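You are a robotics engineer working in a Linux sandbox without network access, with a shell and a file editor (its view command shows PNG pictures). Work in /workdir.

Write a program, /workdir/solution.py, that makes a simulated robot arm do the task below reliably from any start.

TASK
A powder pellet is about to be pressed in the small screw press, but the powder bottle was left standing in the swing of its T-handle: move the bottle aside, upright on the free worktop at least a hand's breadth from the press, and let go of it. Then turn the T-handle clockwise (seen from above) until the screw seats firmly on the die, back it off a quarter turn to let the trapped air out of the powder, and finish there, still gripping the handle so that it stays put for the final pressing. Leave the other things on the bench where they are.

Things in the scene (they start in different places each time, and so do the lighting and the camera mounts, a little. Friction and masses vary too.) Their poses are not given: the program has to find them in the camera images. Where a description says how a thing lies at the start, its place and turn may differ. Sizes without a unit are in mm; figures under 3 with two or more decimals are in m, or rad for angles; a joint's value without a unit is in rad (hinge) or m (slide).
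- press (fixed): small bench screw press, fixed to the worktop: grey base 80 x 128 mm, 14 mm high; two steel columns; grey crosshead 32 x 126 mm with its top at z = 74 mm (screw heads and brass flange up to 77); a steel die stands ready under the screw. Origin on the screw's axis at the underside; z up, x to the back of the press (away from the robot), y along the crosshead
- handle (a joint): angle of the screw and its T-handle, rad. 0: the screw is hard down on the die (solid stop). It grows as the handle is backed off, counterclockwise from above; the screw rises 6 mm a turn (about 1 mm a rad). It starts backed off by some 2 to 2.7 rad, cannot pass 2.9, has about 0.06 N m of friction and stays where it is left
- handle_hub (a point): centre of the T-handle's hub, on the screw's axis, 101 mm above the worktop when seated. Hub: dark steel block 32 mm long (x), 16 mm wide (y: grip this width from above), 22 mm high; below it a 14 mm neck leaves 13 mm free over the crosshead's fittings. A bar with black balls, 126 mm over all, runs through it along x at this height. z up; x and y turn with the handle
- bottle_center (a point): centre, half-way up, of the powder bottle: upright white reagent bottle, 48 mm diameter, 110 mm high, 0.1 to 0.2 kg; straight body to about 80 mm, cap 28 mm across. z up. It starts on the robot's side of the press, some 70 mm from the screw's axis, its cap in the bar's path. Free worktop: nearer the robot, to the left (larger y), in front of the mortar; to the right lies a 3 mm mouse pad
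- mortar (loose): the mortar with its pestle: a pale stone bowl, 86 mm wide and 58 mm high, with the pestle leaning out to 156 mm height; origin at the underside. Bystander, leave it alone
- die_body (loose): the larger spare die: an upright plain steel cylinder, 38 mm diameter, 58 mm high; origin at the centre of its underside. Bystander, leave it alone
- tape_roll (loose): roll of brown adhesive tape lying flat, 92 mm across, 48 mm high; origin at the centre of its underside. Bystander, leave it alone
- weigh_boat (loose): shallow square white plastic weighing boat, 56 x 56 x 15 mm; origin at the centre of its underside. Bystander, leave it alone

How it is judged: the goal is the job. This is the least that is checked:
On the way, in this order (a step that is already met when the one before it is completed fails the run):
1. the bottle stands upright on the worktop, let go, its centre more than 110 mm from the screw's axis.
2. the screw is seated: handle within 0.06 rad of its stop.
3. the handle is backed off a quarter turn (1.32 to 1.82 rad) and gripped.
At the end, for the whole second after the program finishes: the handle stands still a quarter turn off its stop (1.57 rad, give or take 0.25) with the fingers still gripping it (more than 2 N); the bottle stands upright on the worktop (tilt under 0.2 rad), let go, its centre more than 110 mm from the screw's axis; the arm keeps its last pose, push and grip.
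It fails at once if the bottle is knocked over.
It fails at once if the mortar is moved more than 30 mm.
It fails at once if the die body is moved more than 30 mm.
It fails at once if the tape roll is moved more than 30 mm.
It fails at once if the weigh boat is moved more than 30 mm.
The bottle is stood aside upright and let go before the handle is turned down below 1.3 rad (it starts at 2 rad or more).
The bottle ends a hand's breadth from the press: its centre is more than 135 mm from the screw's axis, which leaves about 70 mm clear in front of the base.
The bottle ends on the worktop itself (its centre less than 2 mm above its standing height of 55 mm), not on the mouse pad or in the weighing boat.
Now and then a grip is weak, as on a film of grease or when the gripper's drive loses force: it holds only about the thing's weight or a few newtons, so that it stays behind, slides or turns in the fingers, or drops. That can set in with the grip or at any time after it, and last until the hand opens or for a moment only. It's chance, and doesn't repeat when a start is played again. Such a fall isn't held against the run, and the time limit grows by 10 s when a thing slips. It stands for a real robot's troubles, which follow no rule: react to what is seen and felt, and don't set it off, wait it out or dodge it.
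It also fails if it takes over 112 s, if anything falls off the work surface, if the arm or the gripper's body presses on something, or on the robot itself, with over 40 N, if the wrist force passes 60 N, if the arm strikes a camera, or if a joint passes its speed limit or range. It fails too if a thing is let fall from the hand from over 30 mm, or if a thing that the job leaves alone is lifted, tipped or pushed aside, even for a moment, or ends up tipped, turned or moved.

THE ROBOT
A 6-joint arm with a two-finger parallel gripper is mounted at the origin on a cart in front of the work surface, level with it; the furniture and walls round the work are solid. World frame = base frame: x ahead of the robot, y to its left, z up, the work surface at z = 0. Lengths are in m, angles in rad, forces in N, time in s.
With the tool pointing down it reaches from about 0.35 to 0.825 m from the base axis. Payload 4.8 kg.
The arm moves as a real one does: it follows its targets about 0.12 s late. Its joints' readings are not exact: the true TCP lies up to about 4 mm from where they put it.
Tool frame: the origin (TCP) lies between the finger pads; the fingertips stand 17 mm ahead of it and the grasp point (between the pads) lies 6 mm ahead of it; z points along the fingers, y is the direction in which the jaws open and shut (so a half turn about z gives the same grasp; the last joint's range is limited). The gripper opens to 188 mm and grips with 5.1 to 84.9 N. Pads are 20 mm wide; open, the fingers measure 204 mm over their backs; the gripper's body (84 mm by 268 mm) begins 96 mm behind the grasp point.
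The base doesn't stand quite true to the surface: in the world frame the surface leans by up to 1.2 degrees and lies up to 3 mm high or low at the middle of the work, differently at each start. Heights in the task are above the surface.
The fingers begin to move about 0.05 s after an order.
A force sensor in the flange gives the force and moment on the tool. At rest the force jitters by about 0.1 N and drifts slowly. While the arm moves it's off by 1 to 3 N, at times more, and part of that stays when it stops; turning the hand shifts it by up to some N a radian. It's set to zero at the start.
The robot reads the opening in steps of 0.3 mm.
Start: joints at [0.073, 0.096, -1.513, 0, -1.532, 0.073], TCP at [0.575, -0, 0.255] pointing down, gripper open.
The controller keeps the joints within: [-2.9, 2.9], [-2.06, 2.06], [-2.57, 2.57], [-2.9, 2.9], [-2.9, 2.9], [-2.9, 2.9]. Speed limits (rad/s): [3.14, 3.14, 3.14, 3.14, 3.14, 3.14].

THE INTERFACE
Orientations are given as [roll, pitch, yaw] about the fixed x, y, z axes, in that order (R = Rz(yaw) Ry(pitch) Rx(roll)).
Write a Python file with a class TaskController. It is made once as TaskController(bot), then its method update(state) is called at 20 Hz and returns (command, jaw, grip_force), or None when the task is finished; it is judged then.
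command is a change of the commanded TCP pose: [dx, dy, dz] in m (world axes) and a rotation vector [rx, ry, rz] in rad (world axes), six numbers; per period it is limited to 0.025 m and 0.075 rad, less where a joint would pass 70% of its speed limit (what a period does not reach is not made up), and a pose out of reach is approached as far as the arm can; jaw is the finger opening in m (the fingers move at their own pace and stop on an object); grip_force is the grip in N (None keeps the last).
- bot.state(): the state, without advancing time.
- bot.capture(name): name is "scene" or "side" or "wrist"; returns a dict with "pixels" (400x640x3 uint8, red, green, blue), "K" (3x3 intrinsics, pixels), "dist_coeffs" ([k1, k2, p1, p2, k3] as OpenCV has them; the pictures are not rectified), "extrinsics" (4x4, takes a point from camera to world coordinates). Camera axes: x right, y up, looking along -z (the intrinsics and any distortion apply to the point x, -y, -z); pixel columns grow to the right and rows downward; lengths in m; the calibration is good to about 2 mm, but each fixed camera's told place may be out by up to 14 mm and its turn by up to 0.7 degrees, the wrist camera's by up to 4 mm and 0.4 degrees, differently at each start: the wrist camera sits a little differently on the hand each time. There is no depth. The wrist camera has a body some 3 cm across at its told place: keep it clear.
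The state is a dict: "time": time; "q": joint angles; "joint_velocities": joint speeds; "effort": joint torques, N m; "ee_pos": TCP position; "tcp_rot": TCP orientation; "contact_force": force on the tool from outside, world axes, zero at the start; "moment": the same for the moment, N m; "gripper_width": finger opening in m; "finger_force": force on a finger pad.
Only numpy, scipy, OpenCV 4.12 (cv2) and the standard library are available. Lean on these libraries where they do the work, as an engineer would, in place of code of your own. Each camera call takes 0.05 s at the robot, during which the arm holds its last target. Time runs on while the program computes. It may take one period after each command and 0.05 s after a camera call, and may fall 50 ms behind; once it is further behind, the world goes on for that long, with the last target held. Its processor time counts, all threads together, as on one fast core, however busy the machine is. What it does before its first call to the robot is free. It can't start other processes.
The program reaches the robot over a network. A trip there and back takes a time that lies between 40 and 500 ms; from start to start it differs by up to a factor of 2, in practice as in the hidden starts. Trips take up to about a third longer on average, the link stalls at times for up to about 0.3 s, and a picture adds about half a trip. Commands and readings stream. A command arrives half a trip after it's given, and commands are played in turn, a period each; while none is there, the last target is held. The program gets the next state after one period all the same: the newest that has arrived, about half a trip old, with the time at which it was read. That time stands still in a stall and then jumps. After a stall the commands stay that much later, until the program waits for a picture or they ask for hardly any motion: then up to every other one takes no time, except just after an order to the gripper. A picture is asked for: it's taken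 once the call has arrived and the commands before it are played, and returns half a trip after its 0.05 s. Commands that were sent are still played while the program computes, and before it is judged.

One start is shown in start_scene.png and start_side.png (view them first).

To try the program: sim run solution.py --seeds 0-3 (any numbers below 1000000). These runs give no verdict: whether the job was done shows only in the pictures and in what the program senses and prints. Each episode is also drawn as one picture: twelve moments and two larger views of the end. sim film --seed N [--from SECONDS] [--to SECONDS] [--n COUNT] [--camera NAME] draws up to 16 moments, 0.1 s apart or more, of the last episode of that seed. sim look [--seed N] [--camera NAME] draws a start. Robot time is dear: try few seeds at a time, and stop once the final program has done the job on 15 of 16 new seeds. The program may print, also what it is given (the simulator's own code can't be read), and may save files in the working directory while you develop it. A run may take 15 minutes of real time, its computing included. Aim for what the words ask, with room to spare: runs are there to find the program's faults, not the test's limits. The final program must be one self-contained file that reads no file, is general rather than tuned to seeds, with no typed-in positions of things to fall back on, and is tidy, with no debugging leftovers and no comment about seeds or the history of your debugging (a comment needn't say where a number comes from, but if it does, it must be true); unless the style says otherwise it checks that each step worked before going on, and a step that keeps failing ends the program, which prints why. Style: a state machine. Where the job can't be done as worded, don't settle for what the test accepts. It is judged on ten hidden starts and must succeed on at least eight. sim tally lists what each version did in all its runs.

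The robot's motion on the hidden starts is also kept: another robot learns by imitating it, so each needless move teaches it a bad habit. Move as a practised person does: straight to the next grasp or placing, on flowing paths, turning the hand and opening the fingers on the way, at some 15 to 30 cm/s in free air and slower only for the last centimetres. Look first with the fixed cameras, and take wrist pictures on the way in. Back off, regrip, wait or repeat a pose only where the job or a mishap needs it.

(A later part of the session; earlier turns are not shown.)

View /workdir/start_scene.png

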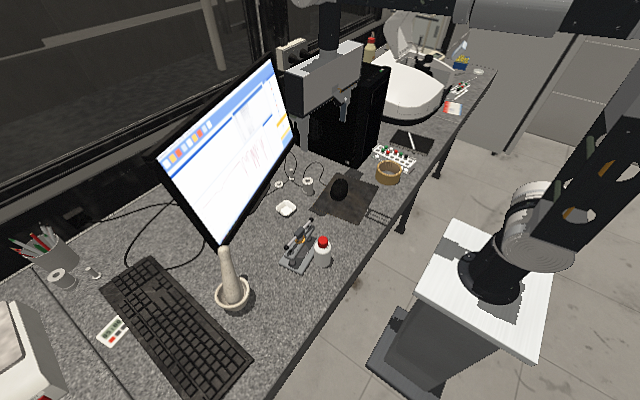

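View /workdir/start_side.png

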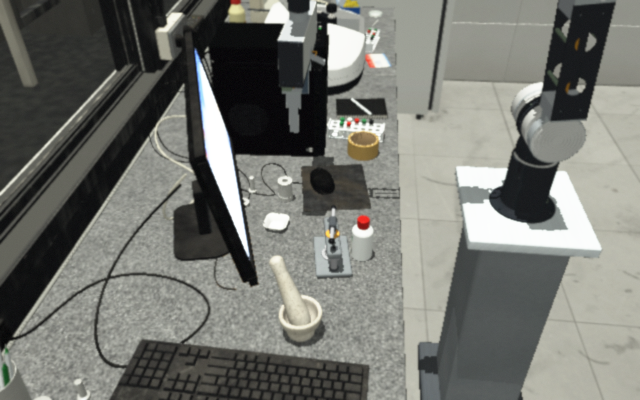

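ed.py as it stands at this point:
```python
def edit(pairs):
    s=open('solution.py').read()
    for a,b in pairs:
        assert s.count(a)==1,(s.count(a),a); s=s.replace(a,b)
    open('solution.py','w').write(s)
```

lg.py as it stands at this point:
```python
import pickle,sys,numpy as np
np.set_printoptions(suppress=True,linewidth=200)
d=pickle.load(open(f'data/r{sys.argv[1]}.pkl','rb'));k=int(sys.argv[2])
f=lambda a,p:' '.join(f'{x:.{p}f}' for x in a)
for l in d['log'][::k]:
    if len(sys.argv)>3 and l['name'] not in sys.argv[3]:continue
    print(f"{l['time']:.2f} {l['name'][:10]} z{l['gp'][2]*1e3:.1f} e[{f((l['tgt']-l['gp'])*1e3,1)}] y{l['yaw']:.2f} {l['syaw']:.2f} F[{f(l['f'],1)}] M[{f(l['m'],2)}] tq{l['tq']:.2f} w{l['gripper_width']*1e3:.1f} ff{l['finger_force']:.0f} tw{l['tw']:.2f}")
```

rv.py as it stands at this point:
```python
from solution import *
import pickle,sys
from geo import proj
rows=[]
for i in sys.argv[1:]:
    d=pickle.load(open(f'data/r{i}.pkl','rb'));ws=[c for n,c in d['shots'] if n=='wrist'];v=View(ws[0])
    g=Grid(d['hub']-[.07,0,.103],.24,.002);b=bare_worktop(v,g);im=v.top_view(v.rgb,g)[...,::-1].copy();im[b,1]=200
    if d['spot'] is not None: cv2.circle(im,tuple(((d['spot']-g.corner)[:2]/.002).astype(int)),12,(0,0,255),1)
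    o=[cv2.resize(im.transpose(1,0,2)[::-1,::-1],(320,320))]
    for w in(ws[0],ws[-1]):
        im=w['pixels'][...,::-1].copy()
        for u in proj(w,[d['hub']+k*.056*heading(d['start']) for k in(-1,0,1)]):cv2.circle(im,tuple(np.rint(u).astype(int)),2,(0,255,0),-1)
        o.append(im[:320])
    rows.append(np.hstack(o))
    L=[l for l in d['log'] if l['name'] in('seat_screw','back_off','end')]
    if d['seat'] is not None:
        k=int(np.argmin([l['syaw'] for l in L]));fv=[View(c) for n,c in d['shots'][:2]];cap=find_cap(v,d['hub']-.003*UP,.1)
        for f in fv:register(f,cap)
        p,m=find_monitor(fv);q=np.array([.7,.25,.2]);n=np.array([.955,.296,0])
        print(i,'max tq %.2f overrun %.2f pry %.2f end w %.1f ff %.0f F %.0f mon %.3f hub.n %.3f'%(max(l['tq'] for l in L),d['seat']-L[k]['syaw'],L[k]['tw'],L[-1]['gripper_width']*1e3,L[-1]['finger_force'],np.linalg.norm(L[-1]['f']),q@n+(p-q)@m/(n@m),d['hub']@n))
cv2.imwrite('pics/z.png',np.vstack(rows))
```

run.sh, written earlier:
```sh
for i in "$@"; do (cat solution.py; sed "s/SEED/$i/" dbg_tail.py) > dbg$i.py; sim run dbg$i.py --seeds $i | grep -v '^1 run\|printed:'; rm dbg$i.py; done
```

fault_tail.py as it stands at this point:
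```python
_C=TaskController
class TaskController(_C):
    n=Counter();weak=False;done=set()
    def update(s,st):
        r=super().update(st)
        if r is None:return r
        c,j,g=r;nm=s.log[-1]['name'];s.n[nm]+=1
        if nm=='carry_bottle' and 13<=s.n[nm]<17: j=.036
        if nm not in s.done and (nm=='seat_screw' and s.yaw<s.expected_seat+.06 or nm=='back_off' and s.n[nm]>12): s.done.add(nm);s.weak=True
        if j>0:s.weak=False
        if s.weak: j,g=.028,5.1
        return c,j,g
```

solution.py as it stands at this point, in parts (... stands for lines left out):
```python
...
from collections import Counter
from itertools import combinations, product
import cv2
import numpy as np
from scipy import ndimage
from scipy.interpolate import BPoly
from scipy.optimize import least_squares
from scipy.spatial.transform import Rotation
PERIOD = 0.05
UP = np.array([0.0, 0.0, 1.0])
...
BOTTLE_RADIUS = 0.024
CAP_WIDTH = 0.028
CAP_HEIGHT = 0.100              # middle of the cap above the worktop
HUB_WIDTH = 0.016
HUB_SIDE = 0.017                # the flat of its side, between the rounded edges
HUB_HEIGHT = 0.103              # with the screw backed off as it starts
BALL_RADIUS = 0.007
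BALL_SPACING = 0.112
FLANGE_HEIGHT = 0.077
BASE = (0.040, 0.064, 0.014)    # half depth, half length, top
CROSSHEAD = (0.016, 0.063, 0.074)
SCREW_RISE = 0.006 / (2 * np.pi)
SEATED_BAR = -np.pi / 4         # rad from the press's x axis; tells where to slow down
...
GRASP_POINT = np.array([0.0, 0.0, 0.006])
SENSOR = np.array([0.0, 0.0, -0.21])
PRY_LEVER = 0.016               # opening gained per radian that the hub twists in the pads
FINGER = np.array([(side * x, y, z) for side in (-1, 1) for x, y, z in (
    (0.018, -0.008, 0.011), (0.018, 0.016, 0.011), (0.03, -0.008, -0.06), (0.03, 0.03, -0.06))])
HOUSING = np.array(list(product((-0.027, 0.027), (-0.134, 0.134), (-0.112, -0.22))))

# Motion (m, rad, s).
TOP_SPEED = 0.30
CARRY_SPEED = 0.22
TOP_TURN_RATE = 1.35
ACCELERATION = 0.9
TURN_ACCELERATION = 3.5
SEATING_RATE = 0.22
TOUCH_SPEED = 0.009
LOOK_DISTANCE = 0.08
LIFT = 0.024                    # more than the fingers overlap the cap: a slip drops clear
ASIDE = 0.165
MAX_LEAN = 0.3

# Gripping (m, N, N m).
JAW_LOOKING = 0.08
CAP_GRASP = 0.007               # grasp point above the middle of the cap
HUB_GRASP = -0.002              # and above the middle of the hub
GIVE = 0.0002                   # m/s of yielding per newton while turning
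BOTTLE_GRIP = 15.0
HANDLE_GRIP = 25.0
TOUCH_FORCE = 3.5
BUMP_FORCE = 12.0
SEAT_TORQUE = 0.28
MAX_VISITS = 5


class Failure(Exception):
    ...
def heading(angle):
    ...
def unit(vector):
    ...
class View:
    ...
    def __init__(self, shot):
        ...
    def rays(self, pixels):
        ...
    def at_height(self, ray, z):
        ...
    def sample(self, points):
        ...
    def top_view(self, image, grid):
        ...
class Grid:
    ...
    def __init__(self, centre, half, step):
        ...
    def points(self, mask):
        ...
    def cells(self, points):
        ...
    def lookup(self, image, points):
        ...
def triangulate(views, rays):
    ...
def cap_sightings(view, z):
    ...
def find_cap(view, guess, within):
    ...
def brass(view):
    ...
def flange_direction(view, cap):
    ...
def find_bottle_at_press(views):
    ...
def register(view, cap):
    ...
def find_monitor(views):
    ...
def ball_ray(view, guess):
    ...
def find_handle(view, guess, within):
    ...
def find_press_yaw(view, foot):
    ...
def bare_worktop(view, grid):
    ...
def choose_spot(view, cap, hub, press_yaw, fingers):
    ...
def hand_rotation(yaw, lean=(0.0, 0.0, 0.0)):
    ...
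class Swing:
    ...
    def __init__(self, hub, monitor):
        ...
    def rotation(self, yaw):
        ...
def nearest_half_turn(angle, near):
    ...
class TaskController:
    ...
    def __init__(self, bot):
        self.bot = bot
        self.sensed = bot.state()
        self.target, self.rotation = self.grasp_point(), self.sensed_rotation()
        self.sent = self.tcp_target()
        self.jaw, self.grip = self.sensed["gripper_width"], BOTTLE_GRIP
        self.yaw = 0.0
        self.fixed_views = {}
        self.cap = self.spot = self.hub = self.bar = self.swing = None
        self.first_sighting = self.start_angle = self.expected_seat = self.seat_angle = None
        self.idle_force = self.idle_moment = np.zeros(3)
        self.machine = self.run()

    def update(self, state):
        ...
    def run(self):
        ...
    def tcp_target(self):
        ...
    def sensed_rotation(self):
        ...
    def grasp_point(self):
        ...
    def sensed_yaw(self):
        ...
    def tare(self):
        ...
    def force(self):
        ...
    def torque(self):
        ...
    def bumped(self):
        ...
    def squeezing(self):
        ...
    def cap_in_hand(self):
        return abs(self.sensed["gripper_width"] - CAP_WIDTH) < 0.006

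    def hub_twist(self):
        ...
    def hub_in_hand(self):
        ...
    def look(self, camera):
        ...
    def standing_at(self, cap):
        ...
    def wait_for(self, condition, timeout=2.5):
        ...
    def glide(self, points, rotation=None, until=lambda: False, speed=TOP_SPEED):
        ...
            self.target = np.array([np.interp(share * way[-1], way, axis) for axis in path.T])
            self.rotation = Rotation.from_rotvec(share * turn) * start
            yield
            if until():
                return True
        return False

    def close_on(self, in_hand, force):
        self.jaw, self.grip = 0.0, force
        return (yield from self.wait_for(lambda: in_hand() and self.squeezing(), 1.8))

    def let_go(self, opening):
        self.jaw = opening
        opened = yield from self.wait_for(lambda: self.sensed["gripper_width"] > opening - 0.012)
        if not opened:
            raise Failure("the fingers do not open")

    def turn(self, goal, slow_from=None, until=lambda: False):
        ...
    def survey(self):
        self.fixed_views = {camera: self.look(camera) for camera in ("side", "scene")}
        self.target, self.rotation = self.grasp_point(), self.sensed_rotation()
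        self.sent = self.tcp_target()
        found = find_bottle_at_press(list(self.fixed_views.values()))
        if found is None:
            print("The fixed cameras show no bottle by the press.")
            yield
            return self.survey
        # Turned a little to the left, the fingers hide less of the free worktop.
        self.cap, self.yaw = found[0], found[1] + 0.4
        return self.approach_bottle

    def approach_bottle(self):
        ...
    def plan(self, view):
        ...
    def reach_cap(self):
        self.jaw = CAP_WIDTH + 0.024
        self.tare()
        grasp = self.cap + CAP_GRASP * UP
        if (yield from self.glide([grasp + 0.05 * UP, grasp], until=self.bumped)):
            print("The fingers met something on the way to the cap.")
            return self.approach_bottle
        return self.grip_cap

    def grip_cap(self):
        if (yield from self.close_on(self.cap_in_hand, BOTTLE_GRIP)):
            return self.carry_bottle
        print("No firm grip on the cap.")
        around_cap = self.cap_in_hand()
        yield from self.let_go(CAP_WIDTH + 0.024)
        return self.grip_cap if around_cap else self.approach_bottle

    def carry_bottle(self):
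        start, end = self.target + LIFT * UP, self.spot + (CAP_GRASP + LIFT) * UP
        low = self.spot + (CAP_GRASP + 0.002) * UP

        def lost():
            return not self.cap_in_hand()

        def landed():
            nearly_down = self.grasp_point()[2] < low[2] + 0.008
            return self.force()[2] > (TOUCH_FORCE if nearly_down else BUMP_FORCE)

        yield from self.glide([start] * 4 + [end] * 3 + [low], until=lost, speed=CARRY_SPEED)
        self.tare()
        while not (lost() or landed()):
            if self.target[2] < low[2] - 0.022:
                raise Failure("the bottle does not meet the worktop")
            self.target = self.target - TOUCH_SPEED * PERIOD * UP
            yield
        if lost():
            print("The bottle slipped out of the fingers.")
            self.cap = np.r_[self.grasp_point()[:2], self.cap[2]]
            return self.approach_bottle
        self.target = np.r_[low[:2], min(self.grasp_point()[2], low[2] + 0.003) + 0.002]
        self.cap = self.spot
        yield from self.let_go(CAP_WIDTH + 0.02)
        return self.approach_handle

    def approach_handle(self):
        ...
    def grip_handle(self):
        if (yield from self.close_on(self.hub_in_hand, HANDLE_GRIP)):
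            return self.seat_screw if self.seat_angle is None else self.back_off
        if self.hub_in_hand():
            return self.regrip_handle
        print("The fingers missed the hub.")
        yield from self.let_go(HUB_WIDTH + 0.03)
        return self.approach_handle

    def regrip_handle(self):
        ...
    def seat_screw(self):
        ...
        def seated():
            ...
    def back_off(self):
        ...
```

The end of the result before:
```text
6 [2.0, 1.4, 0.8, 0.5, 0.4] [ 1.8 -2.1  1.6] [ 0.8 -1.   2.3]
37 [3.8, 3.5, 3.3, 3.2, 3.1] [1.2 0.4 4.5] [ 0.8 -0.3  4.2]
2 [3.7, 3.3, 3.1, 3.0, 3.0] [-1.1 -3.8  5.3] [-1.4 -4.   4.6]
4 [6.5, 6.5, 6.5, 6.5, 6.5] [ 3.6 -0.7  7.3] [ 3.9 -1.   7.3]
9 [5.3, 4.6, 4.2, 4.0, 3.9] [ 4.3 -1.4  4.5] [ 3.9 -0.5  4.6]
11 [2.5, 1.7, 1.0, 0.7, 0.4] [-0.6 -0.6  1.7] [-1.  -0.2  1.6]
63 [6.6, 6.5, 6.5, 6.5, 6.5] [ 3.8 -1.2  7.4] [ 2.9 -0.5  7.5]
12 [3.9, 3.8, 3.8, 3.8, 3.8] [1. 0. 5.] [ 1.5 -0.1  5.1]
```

```bash
cd /workdir; python3 - <<'E'
from ed import edit
s=open('solution.py').read()
cut=lambda a,b:s[s.index(a):s.index(b)]
edit([
("""        self.sensed = bot.state()
        self.target, self.rotation = self.grasp_point(), self.sensed_rotation()
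""","""        self.sensed = bot.state()
        # Commands add up from the arm's first target, which the first readings miss a little.
        self.rotation = hand_rotation(0.0)
        self.target = START_TCP + self.rotation.apply(GRASP_POINT)
"""),
("""        self.target, self.rotation = self.grasp_point(), self.sensed_rotation()
        self.sent = self.tcp_target()
        found""","        found"),
("TOP_SPEED = 0.30\n","START_TCP = np.array([0.575, 0.0, 0.255])\nTOP_SPEED = 0.30\n"),
("CAP_GRASP = 0.007 ","CAP_GRASP = 0.006 "),("HUB_GRASP = -0.002","HUB_GRASP = -0.001"),
("BOTTLE_GRIP = 15.0\n","CAP_OPENINGS = (0.025, 0.030)   # less means its rounded rim, more the bottle's shoulder\nBOTTLE_GRIP = 15.0\n"),
("CAP_WIDTH) < 0.006","CAP_WIDTH) < 0.010"),
(cut("    def close_on","    def let_go"),'''    def close(self, force):
        """Shut the fingers; True once they have come to rest and squeeze."""
        self.jaw, self.grip = 0.0, force
        for _ in range(round(1.8 / PERIOD)):
            last = self.sensed
            yield
            if (self.squeezing() and self.sensed["time"] > last["time"]
                    and abs(self.sensed["gripper_width"] - last["gripper_width"]) < 0.0005):
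                return True
        return False

'''),
(cut("    def grip_cap","    def carry_bottle"),'''    def grip_cap(self):
        firm = yield from self.close(BOTTLE_GRIP)
        opening = self.sensed["gripper_width"]
        misfit = np.sign(opening - np.clip(opening, *CAP_OPENINGS))
        if firm and misfit == 0:
            return self.carry_bottle
        print(f"No firm grip on the cap (opening {1000 * opening:.0f} mm).")
        around_cap = self.cap_in_hand()
        yield from self.let_go(CAP_WIDTH + 0.024)
        correction = 0.003 * misfit * UP
        self.cap_grasp = self.cap_grasp + correction
        if not around_cap:
            return self.approach_bottle
        yield from self.glide([self.target + correction])
        return self.grip_cap

'''),
("        self.yaw = 0.0\n","        self.yaw, self.cap_grasp = 0.0, CAP_GRASP * UP\n"),
("self.cap + CAP_GRASP * UP","self.cap + self.cap_grasp"),
("self.spot + (CAP_GRASP + LIFT) * UP","self.spot + self.cap_grasp + LIFT * UP"),
("self.spot + (CAP_GRASP + 0.002) * UP","self.spot + self.cap_grasp + 0.002 * UP"),
("LIFT = 0.024 ","LIFT = 0.026 "),
("(yield from self.close_on(self.hub_in_hand, HANDLE_GRIP)):","(yield from self.close(HANDLE_GRIP)) and self.hub_in_hand():"),
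])
E
(cat solution.py; sed "s/SEED/12/" dbg_tail.py; cat fault_tail.py) > fault.py; sim run fault.py --seeds 12; python3 lg.py 12 5 carry_bottle,seat_screw,regrip_handle,back_off; bash run.sh 6 48; python3 lg.py 6 4 grip_cap,carry_bottle; python3 rv.py 12 6 48
```

View /workdir/pics/z.png

```text
seed 12: ran (13.17 s, 0.05 s of it while the program computed)
  peaks (forces smoothed over 0.04 s; joint_speed as a share of its limit): {'wrist_N': 3.84, 'joint_speed': 0.18}
  printed:
    The bottle slipped out of the fingers.
    The bottle is not seen standing.
    The bottle is not seen standing.
    The bottle is not seen standing.
    The bottle is not seen standing.
    Stopped: the step approach_bottle keeps failing
seed 12 drawn, picture: /workdir/pics/film_26_12.png
1 run
5.04 carry_bott z108.7 e[-0.2 0.0 -0.1] y0.51 0.51 F[-0.8 0.4 0.7] M[-0.04 -0.03 0.01] tq0.01 w25.7 ff15 tw0.60
5.28 carry_bott z108.7 e[-0.9 5.4 23.0] y0.51 0.51 F[-0.7 -0.1 1.7] M[-0.01 -0.00 0.01] tq0.01 w25.7 ff15 tw0.60
5.54 carry_bott z108.7 e[-7.5 53.3 24.9] y0.51 0.51 F[-0.7 0.6 2.5] M[0.02 -0.00 0.02] tq0.02 w25.7 ff15 tw0.60
5.79 carry_bott z126.5 e[-12.1 102.8 6.3] y0.51 0.51 F[-0.1 -1.5 -1.1] M[-0.19 -0.02 0.01] tq0.01 w25.7 ff15 tw0.60
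6.04 carry_bott z135.1 e[-12.7 93.8 -12.8] y0.51 0.51 F[-0.3 0.3 -1.8] M[-0.06 -0.00 -0.01] tq-0.01 w25.7 ff15 tw0.60
6.29 carry_bott z134.8 e[-5.5 41.3 -25.5] y0.51 0.52 F[0.0 0.0 0.0] M[0.00 0.00 0.00] tq0.00 w30.8 ff0 tw0.93
seed 6: ran (17.92 s, 0.06 s of it while the program computed)
  peaks (forces smoothed over 0.04 s; joint_speed as a share of its limit): {'wrist_N': 18.46, 'joint_speed': 0.55}
    Done: bottle 164 mm from the screw, seated after 2.47 rad, backed off 1.55 rad.
    hub [0.5054 0.2308 0.1096] end-hub [ 0.0008  0.     -0.0004] spot [0.398 0.355 0.106] py -0.20 seat-py -0.777 lean 0.00
seed 6 drawn, picture: /workdir/pics/film_27_6.png
seed 48: ran (16.51 s, 0.07 s of it while the program computed)
  peaks (forces smoothed over 0.04 s; joint_speed as a share of its limit): {'wrist_N': 20.66, 'joint_speed': 0.53}
    Done: bottle 170 mm from the screw, seated after 2.52 rad, backed off 1.56 rad.
    hub [0.6151 0.1412 0.103 ] end-hub [ 0.0005  0.     -0.0002] spot [0.487 0.253 0.098] py -0.08 seat-py -0.770 lean 0.20
seed 48 drawn, picture: /workdir/pics/film_28_48.png
4.07 grip_cap z164.2 e[-5.7 -1.4 -51.9] y0.22 0.22 F[-0.4 -0.2 1.0] M[-0.01 -0.01 -0.02] tq-0.02 w52.3 ff0 tw2.27
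4.28 grip_cap z138.6 e[-1.4 1.0 -26.3] y0.22 0.22 F[-0.4 0.9 -0.7] M[-0.00 0.05 -0.03] tq-0.03 w52.0 ff0 tw2.25
4.47 grip_cap z120.7 e[-0.6 0.5 -8.4] y0.22 0.22 F[-0.6 -0.3 -0.5] M[-0.00 0.02 -0.03] tq-0.03 w52.0 ff0 tw2.25
4.67 grip_cap z113.8 e[-0.3 -0.0 -1.5] y0.22 0.22 F[-1.1 0.7 0.8] M[0.20 0.10 -0.04] tq-0.04 w27.6 ff0 tw0.72
4.88 carry_bott z113.6 e[-0.4 -0.1 6.6] y0.22 0.22 F[-1.1 0.4 3.4] M[0.01 0.04 -0.04] tq-0.04 w26.3 ff15 tw0.65
5.08 carry_bott z113.6 e[-6.2 14.5 24.1] y0.22 0.22 F[-0.9 0.1 4.9] M[-0.00 0.07 -0.04] tq-0.04 w26.3 ff15 tw0.65
5.27 carry_bott z113.6 e[-20.7 52.4 24.5] y0.22 0.22 F[-1.4 -0.3 5.7] M[0.01 0.08 -0.04] tq-0.04 w26.3 ff15 tw0.65
5.48 carry_bott z114.7 e[-34.1 90.9 22.1] y0.22 0.22 F[1.4 0.0 -4.7] M[0.07 -0.11 -0.01] tq-0.01 w26.3 ff15 tw0.64
5.67 carry_bott z133.8 e[-38.0 101.3 -11.5] y0.22 0.21 F[2.8 -2.4 0.3] M[-0.36 -0.33 -0.01] tq-0.02 w26.3 ff15 tw0.64
5.88 carry_bott z139.2 e[-20.8 57.3 -25.3] y0.22 0.22 F[0.0 0.0 0.0] M[0.00 0.00 0.00] tq0.00 w26.3 ff15 tw0.64
6.08 carry_bott z138.2 e[-6.7 22.8 -26.1] y0.22 0.22 F[-0.2 -2.0 2.3] M[-0.26 -0.14 -0.00] tq-0.00 w26.3 ff15 tw0.64
6.28 carry_bott z126.6 e[-1.0 -0.4 -16.3] y0.22 0.22 F[-0.0 -0.8 2.0] M[-0.16 -0.08 -0.03] tq-0.03 w26.3 ff15 tw0.64
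6.47 carry_bott z116.8 e[-1.4 -1.9 -8.3] y0.22 0.22 F[0.1 -1.2 0.3] M[-0.22 -0.11 -0.03] tq-0.03 w26.3 ff15 tw0.64
6.67 carry_bott z114.7 e[0.1 -0.2 2.1] y0.22 0.22 F[0.3 -1.0 6.1] M[-0.25 -0.09 -0.03] tq-0.03 w26.3 ff15 tw0.64
6.85 carry_bott z114.5 e[-0.5 -0.8 2.3] y0.22 0.22 F[-1.3 -1.5 14.2] M[-0.44 0.21 -0.02] tq-0.02 w26.3 ff15 tw0.64
7.08 carry_bott z114.4 e[-0.9 -1.3 2.4] y0.22 0.22 F[-3.1 -2.3 20.6] M[-0.59 0.49 -0.03] tq-0.03 w26.3 ff15 tw0.64
6 max tq 1.35 overrun 0.13 pry 0.12 end w 16.0 ff 25 F 14 mon 0.727 hub.n 0.551
48 max tq 1.00 overrun 0.09 pry 0.06 end w 16.0 ff 25 F 4 mon 0.735 hub.n 0.629
```

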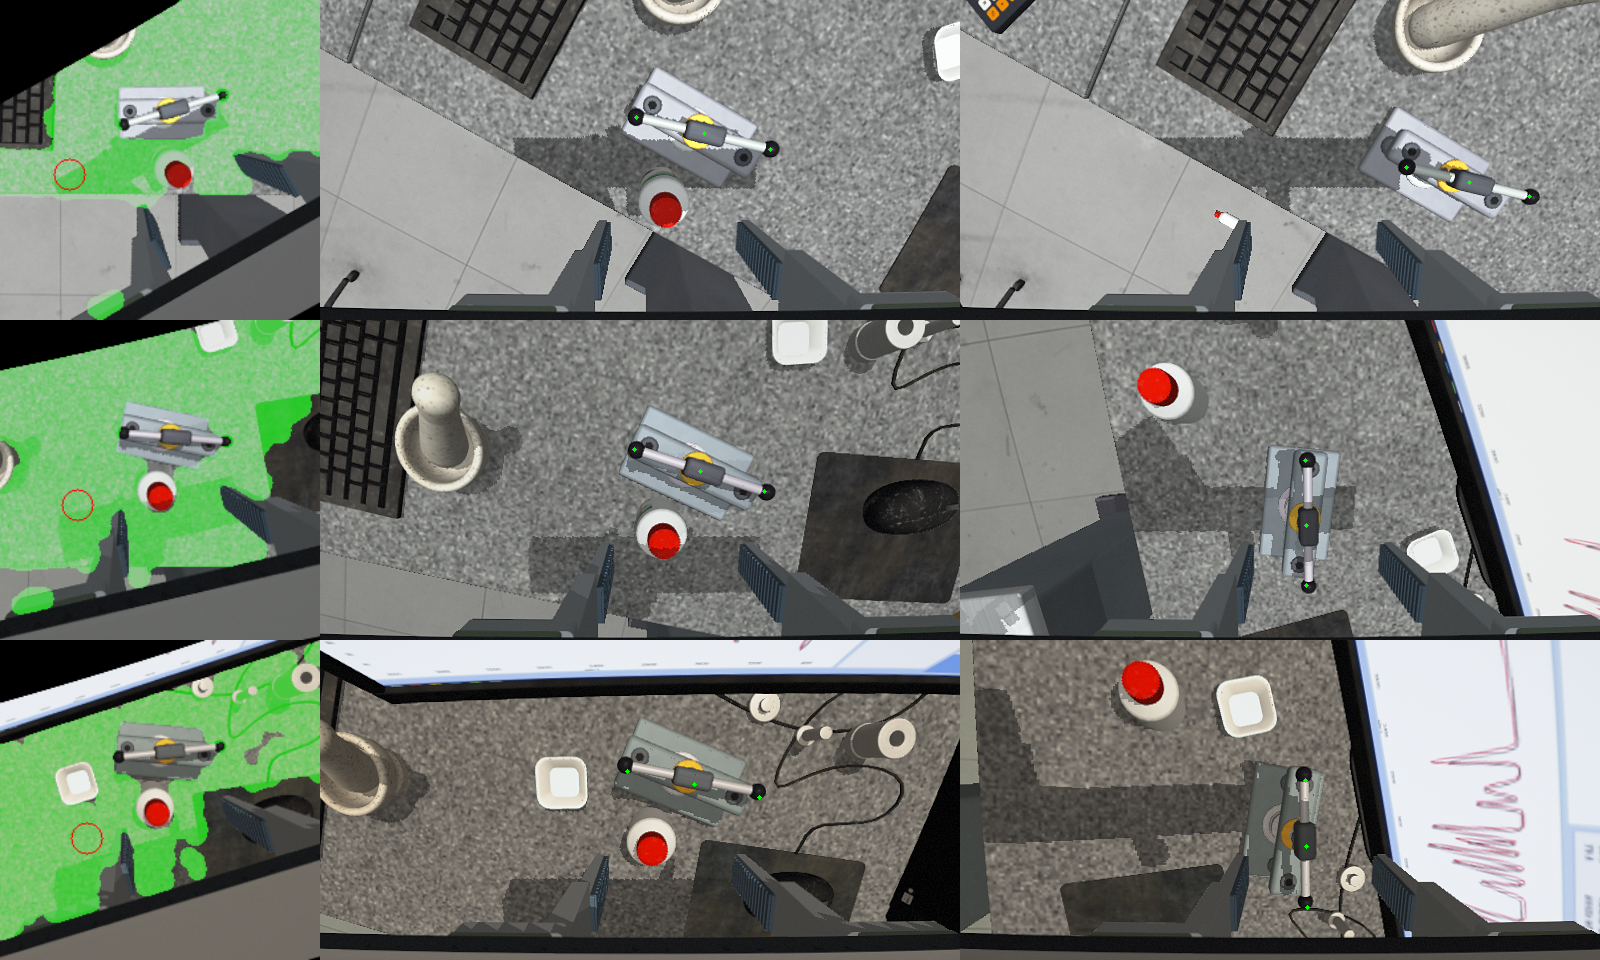

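```bash
cd /workdir; sim film --seed 12 --from 6.2 --to 7.3 --n 12 --camera wrist > /tmp/o; cp $(grep -o '/workdir.*png' /tmp/o) pics/z.png; python3 lg.py 12 1 | awk '$1>6.1 && $1<7.6' | cut -c1-140
```

View /workdir/pics/z.png

```text
6.13 carry_bott z135.4 e[-10.1 74.5 -22.3] y0.51 0.52 F[-1.6 -0.8 0.9] M[-0.00 -0.04 0.03] tq0.03 w33.7 ff0 tw1.11
6.19 carry_bott z135.3 e[-8.4 62.0 -24.7] y0.51 0.52 F[-1.2 0.5 0.1] M[-0.01 -0.03 0.03] tq0.03 w35.3 ff0 tw1.21
6.24 carry_bott z135.1 e[-6.9 51.5 -25.3] y0.51 0.52 F[-1.3 0.6 0.7] M[0.03 -0.01 0.01] tq0.01 w35.6 ff0 tw1.23
6.29 carry_bott z134.8 e[-5.5 41.3 -25.5] y0.51 0.52 F[0.0 0.0 0.0] M[0.00 0.00 0.00] tq0.00 w30.8 ff0 tw0.93
6.34 carry_bott z134.3 e[-4.1 31.5 -25.4] y0.51 0.52 F[1.5 -0.2 -0.3] M[0.01 0.01 -0.00] tq-0.00 w20.9 ff0 tw0.30
6.36 approach_b z134.1 e[-3.6 28.4 -24.2] y0.51 0.52 F[2.3 -0.9 -0.4] M[0.03 0.03 -0.01] tq-0.01 w17.3 ff0 tw0.08
6.44 approach_b z132.0 e[-1.8 13.7 -19.5] y0.51 0.52 F[0.7 -1.1 -0.3] M[0.04 0.04 0.01] tq0.01 w3.5 ff0 tw-0.78
6.49 approach_b z129.1 e[-1.6 5.5 -12.4] y0.51 0.52 F[3.5 2.4 -0.8] M[0.37 -0.20 0.03] tq0.03 w1.3 ff0 tw-0.92
6.53 approach_b z125.6 e[-0.1 1.8 -3.4] y0.51 0.52 F[0.8 0.5 -0.2] M[0.10 -0.01 0.01] tq0.01 w0.6 ff0 tw-0.96
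6.57 approach_b z122.2 e[1.3 -0.2 6.5] y0.51 0.52 F[0.4 -0.0 -0.9] M[0.06 0.00 0.01] tq0.01 w0.3 ff0 tw-0.98
6.62 approach_b z117.7 e[3.1 -3.0 18.2] y0.51 0.52 F[1.0 -0.7 -1.4] M[0.01 0.06 0.00] tq0.00 w0.3 ff0 tw-0.98
6.68 approach_b z115.7 e[3.0 -5.7 27.9] y0.51 0.52 F[-0.1 0.2 0.1] M[0.11 0.11 0.01] tq0.01 w0.3 ff0 tw-0.98
6.73 approach_b z114.3 e[1.7 -7.3 37.1] y0.51 0.52 F[1.7 -0.1 0.6] M[0.02 0.01 -0.01] tq-0.01 w0.3 ff0 tw-0.98
6.78 approach_b z113.2 e[1.0 -8.7 45.9] y0.51 0.52 F[1.2 -0.3 1.0] M[0.02 -0.01 0.02] tq0.02 w0.3 ff0 tw-0.98
6.84 approach_b z112.1 e[-0.1 -9.6 54.3] y0.51 0.51 F[1.3 -0.0 -1.5] M[-0.05 0.03 -0.00] tq-0.00 w5.8 ff0 tw-0.64
6.89 approach_b z112.3 e[0.2 -12.2 60.3] y0.51 0.51 F[1.9 -0.6 -0.3] M[-0.08 -0.05 0.00] tq0.00 w15.4 ff0 tw-0.04
6.94 approach_b z112.3 e[2.1 -16.4 65.1] y0.51 0.51 F[1.9 0.2 0.5] M[0.01 0.02 -0.02] tq-0.02 w26.6 ff0 tw0.67
6.99 approach_b z112.5 e[3.9 -19.8 67.8] y0.51 0.51 F[1.8 1.0 -2.2] M[-0.01 0.05 -0.03] tq-0.03 w38.5 ff0 tw1.41
7.04 approach_b z116.0 e[5.1 -22.1 65.4] y0.51 0.51 F[1.4 0.2 -4.0] M[-0.05 0.04 -0.01] tq-0.01 w50.4 ff0 tw2.14
7.09 approach_b z122.8 e[5.3 -23.6 59.0] y0.51 0.51 F[2.4 -0.7 -1.0] M[-0.01 0.04 -0.01] tq-0.02 w62.6 ff0 tw2.91
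7.14 approach_b z130.8 e[4.8 -24.1 51.0] y0.51 0.51 F[1.1 -1.4 -0.8] M[-0.12 -0.08 0.01] tq0.00 w73.2 ff0 tw3.57
7.18 approach_b z182.2 e[0.3 0.1 -0.4] y0.51 0.51 F[1.3 -0.5 -0.0] M[0.00 0.02 0.00] tq0.01 w77.0 ff0 tw4.00
```

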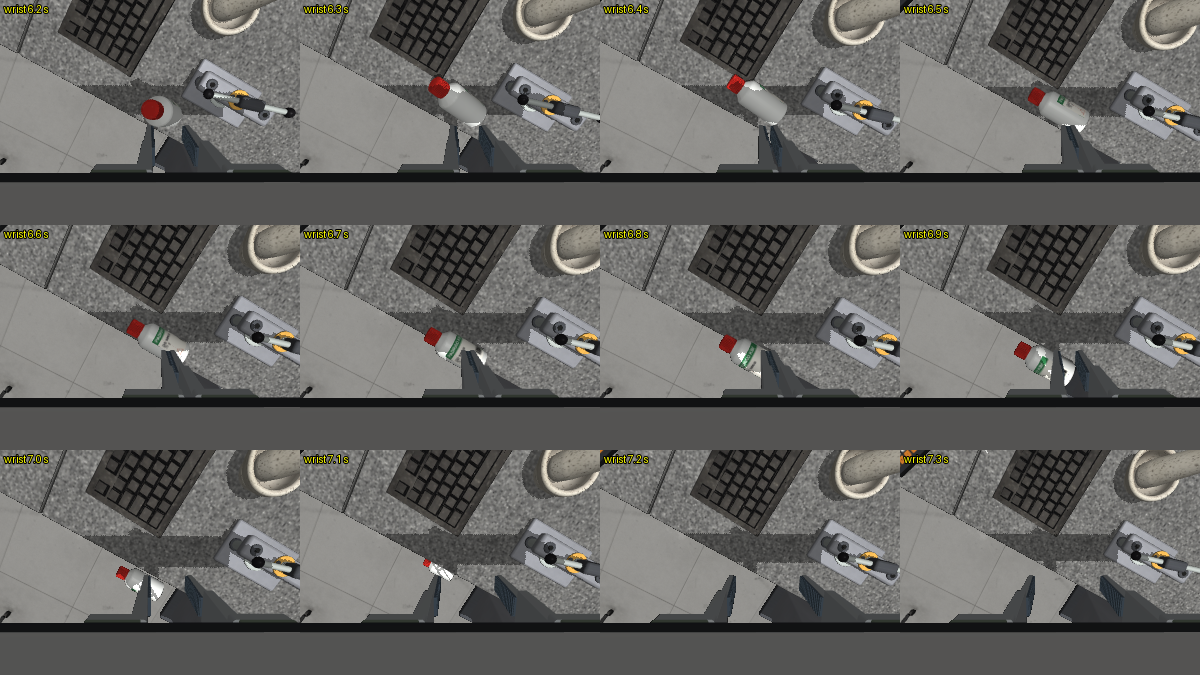

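```bash
cd /workdir; sed -i 's/^CARRY_SPEED = 0.22/CARRY_SPEED = 0.15              # a bottle that drops at a higher speed topples/; s/^LIFT = 0.026/LIFT = 0.024/' solution.py; sed -i 's/13<=s.n\[nm\]<17/17<=s.n[nm]<21/' fault_tail.py
(cat solution.py; sed "s/SEED/12/" dbg_tail.py; cat fault_tail.py) > fault.py; sim run fault.py --seeds 12; python3 lg.py 12 5 seat_screw,regrip_handle,back_off
```

```text
seed 12: ran (13.38 s)
  peaks (forces smoothed over 0.04 s; joint_speed as a share of its limit): {'wrist_N': 3.19, 'joint_speed': 0.18}
  printed:
    The bottle slipped out of the fingers.
    The bottle is not seen standing.
    The bottle is not seen standing.
    The bottle is not seen standing.
    The bottle is not seen standing.
    Stopped: the step approach_bottle keeps failing
seed 12 drawn, picture: /workdir/pics/film_29_12.png
1 run
```

```bash
cd /workdir; sim film --seed 12 --from 5.7 --to 6.8 --n 12 --camera side > /tmp/o; python3 -c "
import cv2,numpy as np
a=cv2.imread('$(grep -o '/workdir.*png' /tmp/o)');print(a.shape);h=a.shape[0]//3;w=a.shape[1]//4
cv2.imwrite('pics/z.png',np.vstack([np.hstack([cv2.resize(a[r*h+int(.55*h):r*h+int(.95*h),c*w+int(.48*w):c*w+int(.78*w)],(400,400),interpolation=cv2.INTER_CUBIC) for c in range(4)]) for r in range(3)]))";  sim film --seed 12 --from 5.7 --to 6.8 --n 12 --camera wrist > /tmp/o; cp $(grep -o '/workdir.*png' /tmp/o) pics/z2.png; python3 -c "
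import pickle
for l in pickle.load(open('data/r12.pkl','rb'))['log']:
  if 5.5<l['time']<7:print(l['time'],l['gp'].round(4),l['f'].round(1),round(l['gripper_width'],4))"
```

View /workdir/pics/z.png

View /workdir/pics/z2.png

```text
(675, 1200, 3)
5.5417 [0.3592 0.3684 0.1087] [-0.9  0.3  2.4] 0.0257
5.5917 [0.3591 0.3682 0.1087] [-0.4  0.3  2.2] 0.0257
5.625 [0.3585 0.3676 0.1089] [-0.5  1.5 -1.6] 0.0257
5.6583 [0.3577 0.3666 0.1095] [-0.6  0.2 -3.6] 0.0257
5.7333 [0.3564 0.365  0.1149] [-1.  -0.2 -3.1] 0.0257
5.7917 [0.3563 0.3662 0.1205] [-0.2 -1.1 -1.1] 0.0257
5.8333 [0.3569 0.3694 0.1243] [ 0.5 -1.  -1.2] 0.0257
5.8917 [0.3572 0.3752 0.1297] [ 0.3 -1.   0.5] 0.0257
5.9417 [0.3572 0.3813 0.1321] [ 0.3  0.2 -0.5] 0.0257
5.9833 [0.3566 0.3862 0.1328] [-0.6 -0.6 -0.7] 0.0257
6.0417 [0.3555 0.3934 0.133 ] [-0.3  0.2 -1.6] 0.0257
6.0917 [0.3545 0.4    0.1329] [-0.4 -1.3  0.3] 0.0257
6.1333 [0.3538 0.4057 0.1328] [-1.4 -0.8 -0.5] 0.0257
6.1917 [0.3526 0.414  0.1326] [-1.2  0.3 -0.9] 0.0257
6.2417 [0.3516 0.4214 0.1326] [-1.3  0.2  0.5] 0.0308
6.2917 [0.3507 0.4288 0.1326] [-1.7  0.4  0.3] 0.034
6.3417 [0.3497 0.4362 0.1325] [-0.4  0.2 -0.2] 0.0353
6.3583 [0.3493 0.4387 0.1324] [ 0.4 -0.5 -0.2] 0.0356
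6.4417 [0.3476 0.4508 0.1321] [-0.8 -0.9 -0.8] 0.0308
6.4917 [0.3466 0.4581 0.1319] [-0.3 -0.7 -0.6] 0.0209
6.5333 [0.3458 0.464  0.1317] [0. 0. 0.] 0.0116
6.5667 [0.3452 0.4687 0.1316] [-0.2 -0.2  0.2] 0.0058
6.625 [0.344  0.4766 0.1313] [ 0.8 -0.4  0.7] 0.0016
6.6833 [0.343  0.4842 0.1309] [ 0.2 -0.1  1.2] 0.0006
6.7333 [0.3421 0.4904 0.1304] [1.4 0.1 1.6] 0.0003
6.775 [0.3415 0.4953 0.1299] [0.7 0.  2.1] 0.0003
6.8417 [0.3405 0.5024 0.1285] [1.2 0.6 0.5] 0.0003
6.8917 [0.3401 0.5071 0.1265] [0.8 0.9 1.3] 0.0003
6.9417 [0.3402 0.5111 0.1236] [2.7 3.7 0.3] 0.0003
6.9917 [0.3394 0.5118 0.1214] [ 1.   1.1 -0.2] 0.0058
```

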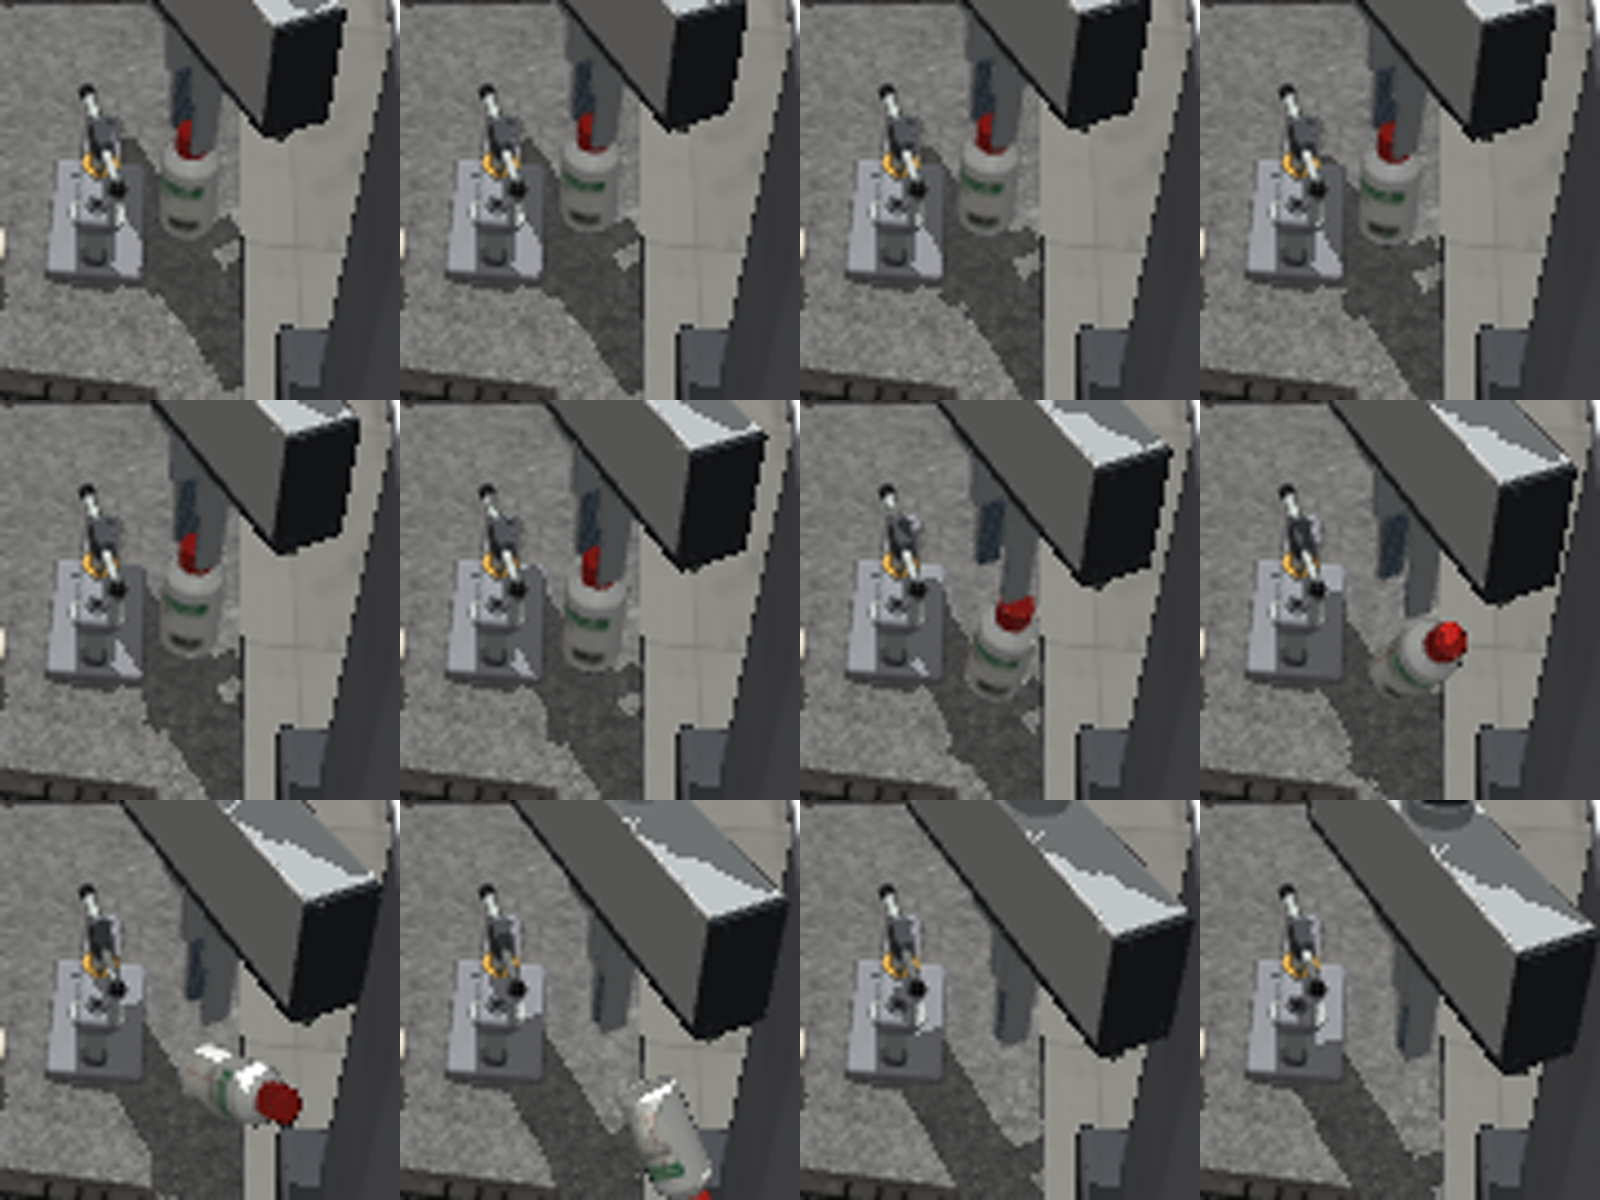

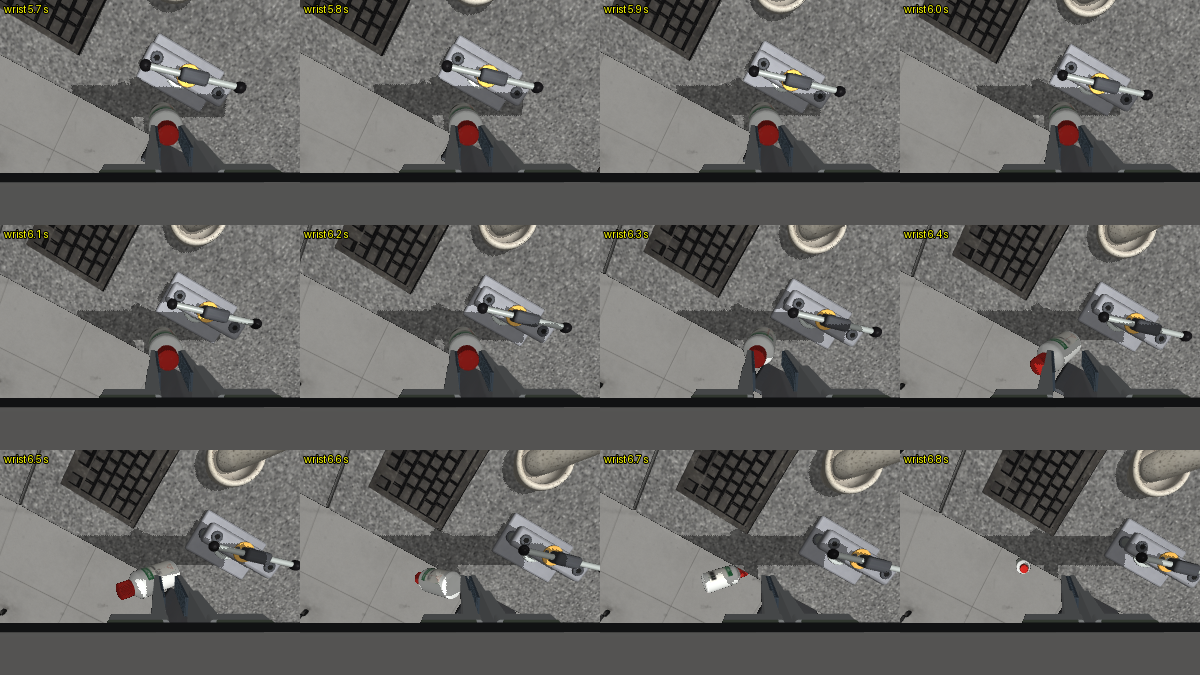

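```bash
cd /workdir; sed -i 's/^CARRY_SPEED = 0.15.*/CARRY_SPEED = 0.18/; s/^LIFT = 0.024/LIFT = 0.023/' solution.py; sed -i '/carry_bottle/d' fault_tail.py
(cat solution.py; sed "s/SEED/55/" dbg_tail.py; cat fault_tail.py) > fault.py; sim run fault.py --seeds 55; python3 lg.py 55 6 seat_screw,regrip_handle,back_off
```

```text
seed 55: ran (29.44 s, 0.05 s of it while the program computed)
  peaks (forces smoothed over 0.04 s; joint_speed as a share of its limit): {'wrist_N': 19.74, 'joint_speed': 0.47}
  printed:
    The bottle slipped out of the fingers.
    The hub is not firmly held; taking hold again.
    The hub is not firmly held; taking hold again.
    The fingers missed the hub.
    Done: bottle 199 mm from the screw, seated after 2.07 rad, backed off 1.56 rad.
    hub [0.5874 0.1959 0.105 ] end-hub [-0.0002  0.     -0.0001] spot [0.497 0.373 0.103] py -0.18 seat-py -0.788 lean 0.14
seed 55 drawn, picture: /workdir/pics/film_30_55.png
1 run
14.59 grip_handl z154.4 e[1.6 0.6 -49.2] y1.10 1.10 F[-0.3 -0.3 0.5] M[-0.04 0.02 0.00] tq0.00 w38.2 ff0 tw1.34
14.89 grip_handl z112.7 e[0.7 0.1 -7.5] y1.10 1.10 F[0.2 -1.3 -0.3] M[-0.05 0.02 0.02] tq0.03 w37.9 ff0 tw1.32
15.19 seat_screw z106.2 e[-0.4 0.1 -1.0] y1.09 1.10 F[1.4 -1.5 0.8] M[-0.12 0.05 0.01] tq0.03 w16.4 ff25 tw-0.02
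15.48 seat_screw z106.2 e[-0.3 0.1 -1.2] y0.86 1.10 F[1.6 -1.6 1.7] M[-0.27 -0.10 -0.02] tq0.01 w16.4 ff25 tw-0.02
15.78 seat_screw z106.0 e[-0.4 0.1 -1.2] y0.45 1.07 F[-0.4 -1.8 11.8] M[-0.23 0.03 0.05] tq0.07 w16.4 ff25 tw-0.02
16.07 seat_screw z105.8 e[-0.4 -0.1 -0.9] y0.05 0.80 F[-1.2 -3.8 12.2] M[-0.31 0.03 0.09] tq0.10 w16.0 ff25 tw-0.00
16.38 seat_screw z105.4 e[-0.3 -0.2 -0.5] y-0.36 0.39 F[0.3 -2.6 11.2] M[-0.39 -0.15 0.10] tq0.10 w16.0 ff25 tw-0.00
16.69 seat_screw z104.9 e[-0.2 -0.3 -0.2] y-0.71 -0.04 F[0.8 -3.2 7.4] M[-0.49 -0.25 0.12] tq0.12 w16.0 ff25 tw0.00
16.99 seat_screw z104.0 e[-0.1 -0.5 1.0] y-0.90 -0.44 F[-0.2 -2.9 11.4] M[-0.63 0.40 0.10] tq0.13 w16.4 ff26 tw-0.02
17.28 seat_screw z103.1 e[-0.1 -0.5 2.1] y-0.97 -0.75 F[2.5 -3.2 6.2] M[-0.54 0.05 0.09] tq0.19 w17.3 ff27 tw-0.03
17.59 regrip_han z100.5 e[1.9 -0.1 4.6] y-1.03 -0.91 F[-0.1 -3.3 -0.7] M[-0.09 0.14 0.05] tq0.14 w27.3 ff0 tw0.58
17.88 regrip_han z104.1 e[0.6 -0.3 1.0] y-1.03 -0.98 F[-0.8 -3.9 -0.5] M[-0.09 0.11 0.06] tq0.16 w27.9 ff0 tw0.61
18.17 regrip_han z105.4 e[0.1 -0.1 -0.3] y-0.89 -1.03 F[-0.5 -3.0 -0.2] M[-0.08 0.11 0.06] tq0.14 w44.6 ff0 tw1.65
18.49 grip_handl z105.6 e[0.0 0.0 -0.4] y-0.89 -1.03 F[-0.8 -3.5 -0.2] M[-0.08 0.13 0.06] tq0.15 w45.9 ff0 tw1.73
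18.79 grip_handl z105.6 e[0.0 0.0 -0.4] y-0.89 -0.90 F[0.2 -3.4 0.1] M[-0.09 0.12 0.05] tq0.15 w34.7 ff0 tw1.03
19.09 seat_screw z105.6 e[-0.2 -0.3 -0.5] y-0.94 -0.89 F[1.6 -2.9 -1.7] M[0.05 -0.16 0.06] tq0.16 w17.7 ff24 tw-0.03
19.39 seat_screw z105.7 e[-0.2 -0.3 -0.6] y-1.00 -0.89 F[2.6 -3.0 -4.6] M[-0.00 -0.18 0.06] tq0.16 w17.7 ff24 tw-0.03
19.69 seat_screw z105.6 e[-0.3 -0.3 -0.6] y-1.07 -0.95 F[2.1 -2.7 -4.2] M[-0.07 -0.20 0.12] tq0.21 w17.7 ff24 tw-0.03
19.98 back_off z105.6 e[-0.3 -0.2 -0.6] y-0.95 -1.01 F[1.9 -3.4 -5.7] M[-0.59 -0.38 0.81] tq0.92 w18.0 ff26 tw-0.01
20.29 back_off z105.7 e[0.1 -0.6 -0.3] y-0.57 -1.06 F[2.3 -3.8 -4.6] M[-0.64 -0.35 0.91] tq1.04 w18.9 ff29 tw0.05
20.59 back_off z105.8 e[0.2 -0.7 0.0] y-0.18 -0.88 F[2.1 -3.6 -3.3] M[0.05 -0.10 -0.05] tq0.07 w17.7 ff24 tw-0.03
20.88 back_off z106.7 e[2.2 0.2 -0.5] y0.23 -0.51 F[1.8 -3.0 -0.6] M[0.02 -0.06 0.04] tq0.09 w24.1 ff0 tw0.45
21.19 regrip_han z106.8 e[-0.1 -0.9 -0.6] y0.23 -0.10 F[0.7 -2.9 1.0] M[-0.02 -0.13 -0.10] tq-0.09 w27.9 ff2 tw0.74
21.48 grip_handl z107.2 e[1.1 -0.3 -1.0] y0.23 0.20 F[0.7 -2.9 0.1] M[-0.01 -0.05 0.02] tq0.02 w43.0 ff0 tw1.69
21.79 grip_handl z106.7 e[1.7 0.4 -0.6] y0.23 0.23 F[0.5 -1.7 0.3] M[-0.01 -0.05 0.01] tq0.01 w45.9 ff0 tw1.87
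22.08 grip_handl z106.6 e[2.5 -1.1 -0.4] y0.23 0.22 F[-5.6 -7.2 7.7] M[-1.27 1.59 0.01] tq0.00 w25.0 ff22 tw0.56
22.38 grip_handl z106.6 e[2.5 -0.9 -0.4] y0.23 0.22 F[-7.3 -5.0 6.7] M[-0.55 1.93 -0.05] tq-0.06 w24.7 ff22 tw0.54
25.71 grip_handl z163.2 e[8.8 2.0 -59.1] y-0.23 -0.56 F[-0.5 -0.9 0.6] M[0.02 -0.00 -0.01] tq0.01 w38.2 ff0 tw1.31
26.02 grip_handl z116.4 e[4.2 -0.3 -12.4] y-0.23 -0.29 F[0.3 0.4 0.3] M[0.04 -0.12 -0.02] tq-0.02 w37.9 ff0 tw1.35
26.32 back_off z105.1 e[2.1 -0.8 -1.0] y-0.22 -0.23 F[-4.7 -0.4 4.1] M[-0.31 1.09 -0.02] tq-0.02 w16.0 ff25 tw-0.00
26.62 back_off z105.1 e[2.0 -0.8 -0.7] y0.01 -0.23 F[-5.9 -1.4 6.1] M[-0.58 1.40 -0.05] tq-0.04 w16.0 ff25 tw-0.00
26.93 back_off z105.1 e[1.9 -0.7 -0.4] y0.42 -0.19 F[-6.4 -1.5 5.2] M[-0.46 1.37 -0.13] tq-0.13 w16.0 ff25 tw0.00
27.23 back_off z105.4 e[1.9 0.2 -0.4] y0.60 0.12 F[-7.2 -1.8 4.9] M[-0.40 1.50 -0.16] tq-0.15 w16.0 ff25 tw0.00
27.52 back_off z105.7 e[1.5 1.3 -0.8] y0.60 0.48 F[-6.4 -0.5 7.3] M[-0.20 1.66 -0.16] tq-0.15 w16.0 ff25 tw0.00
```

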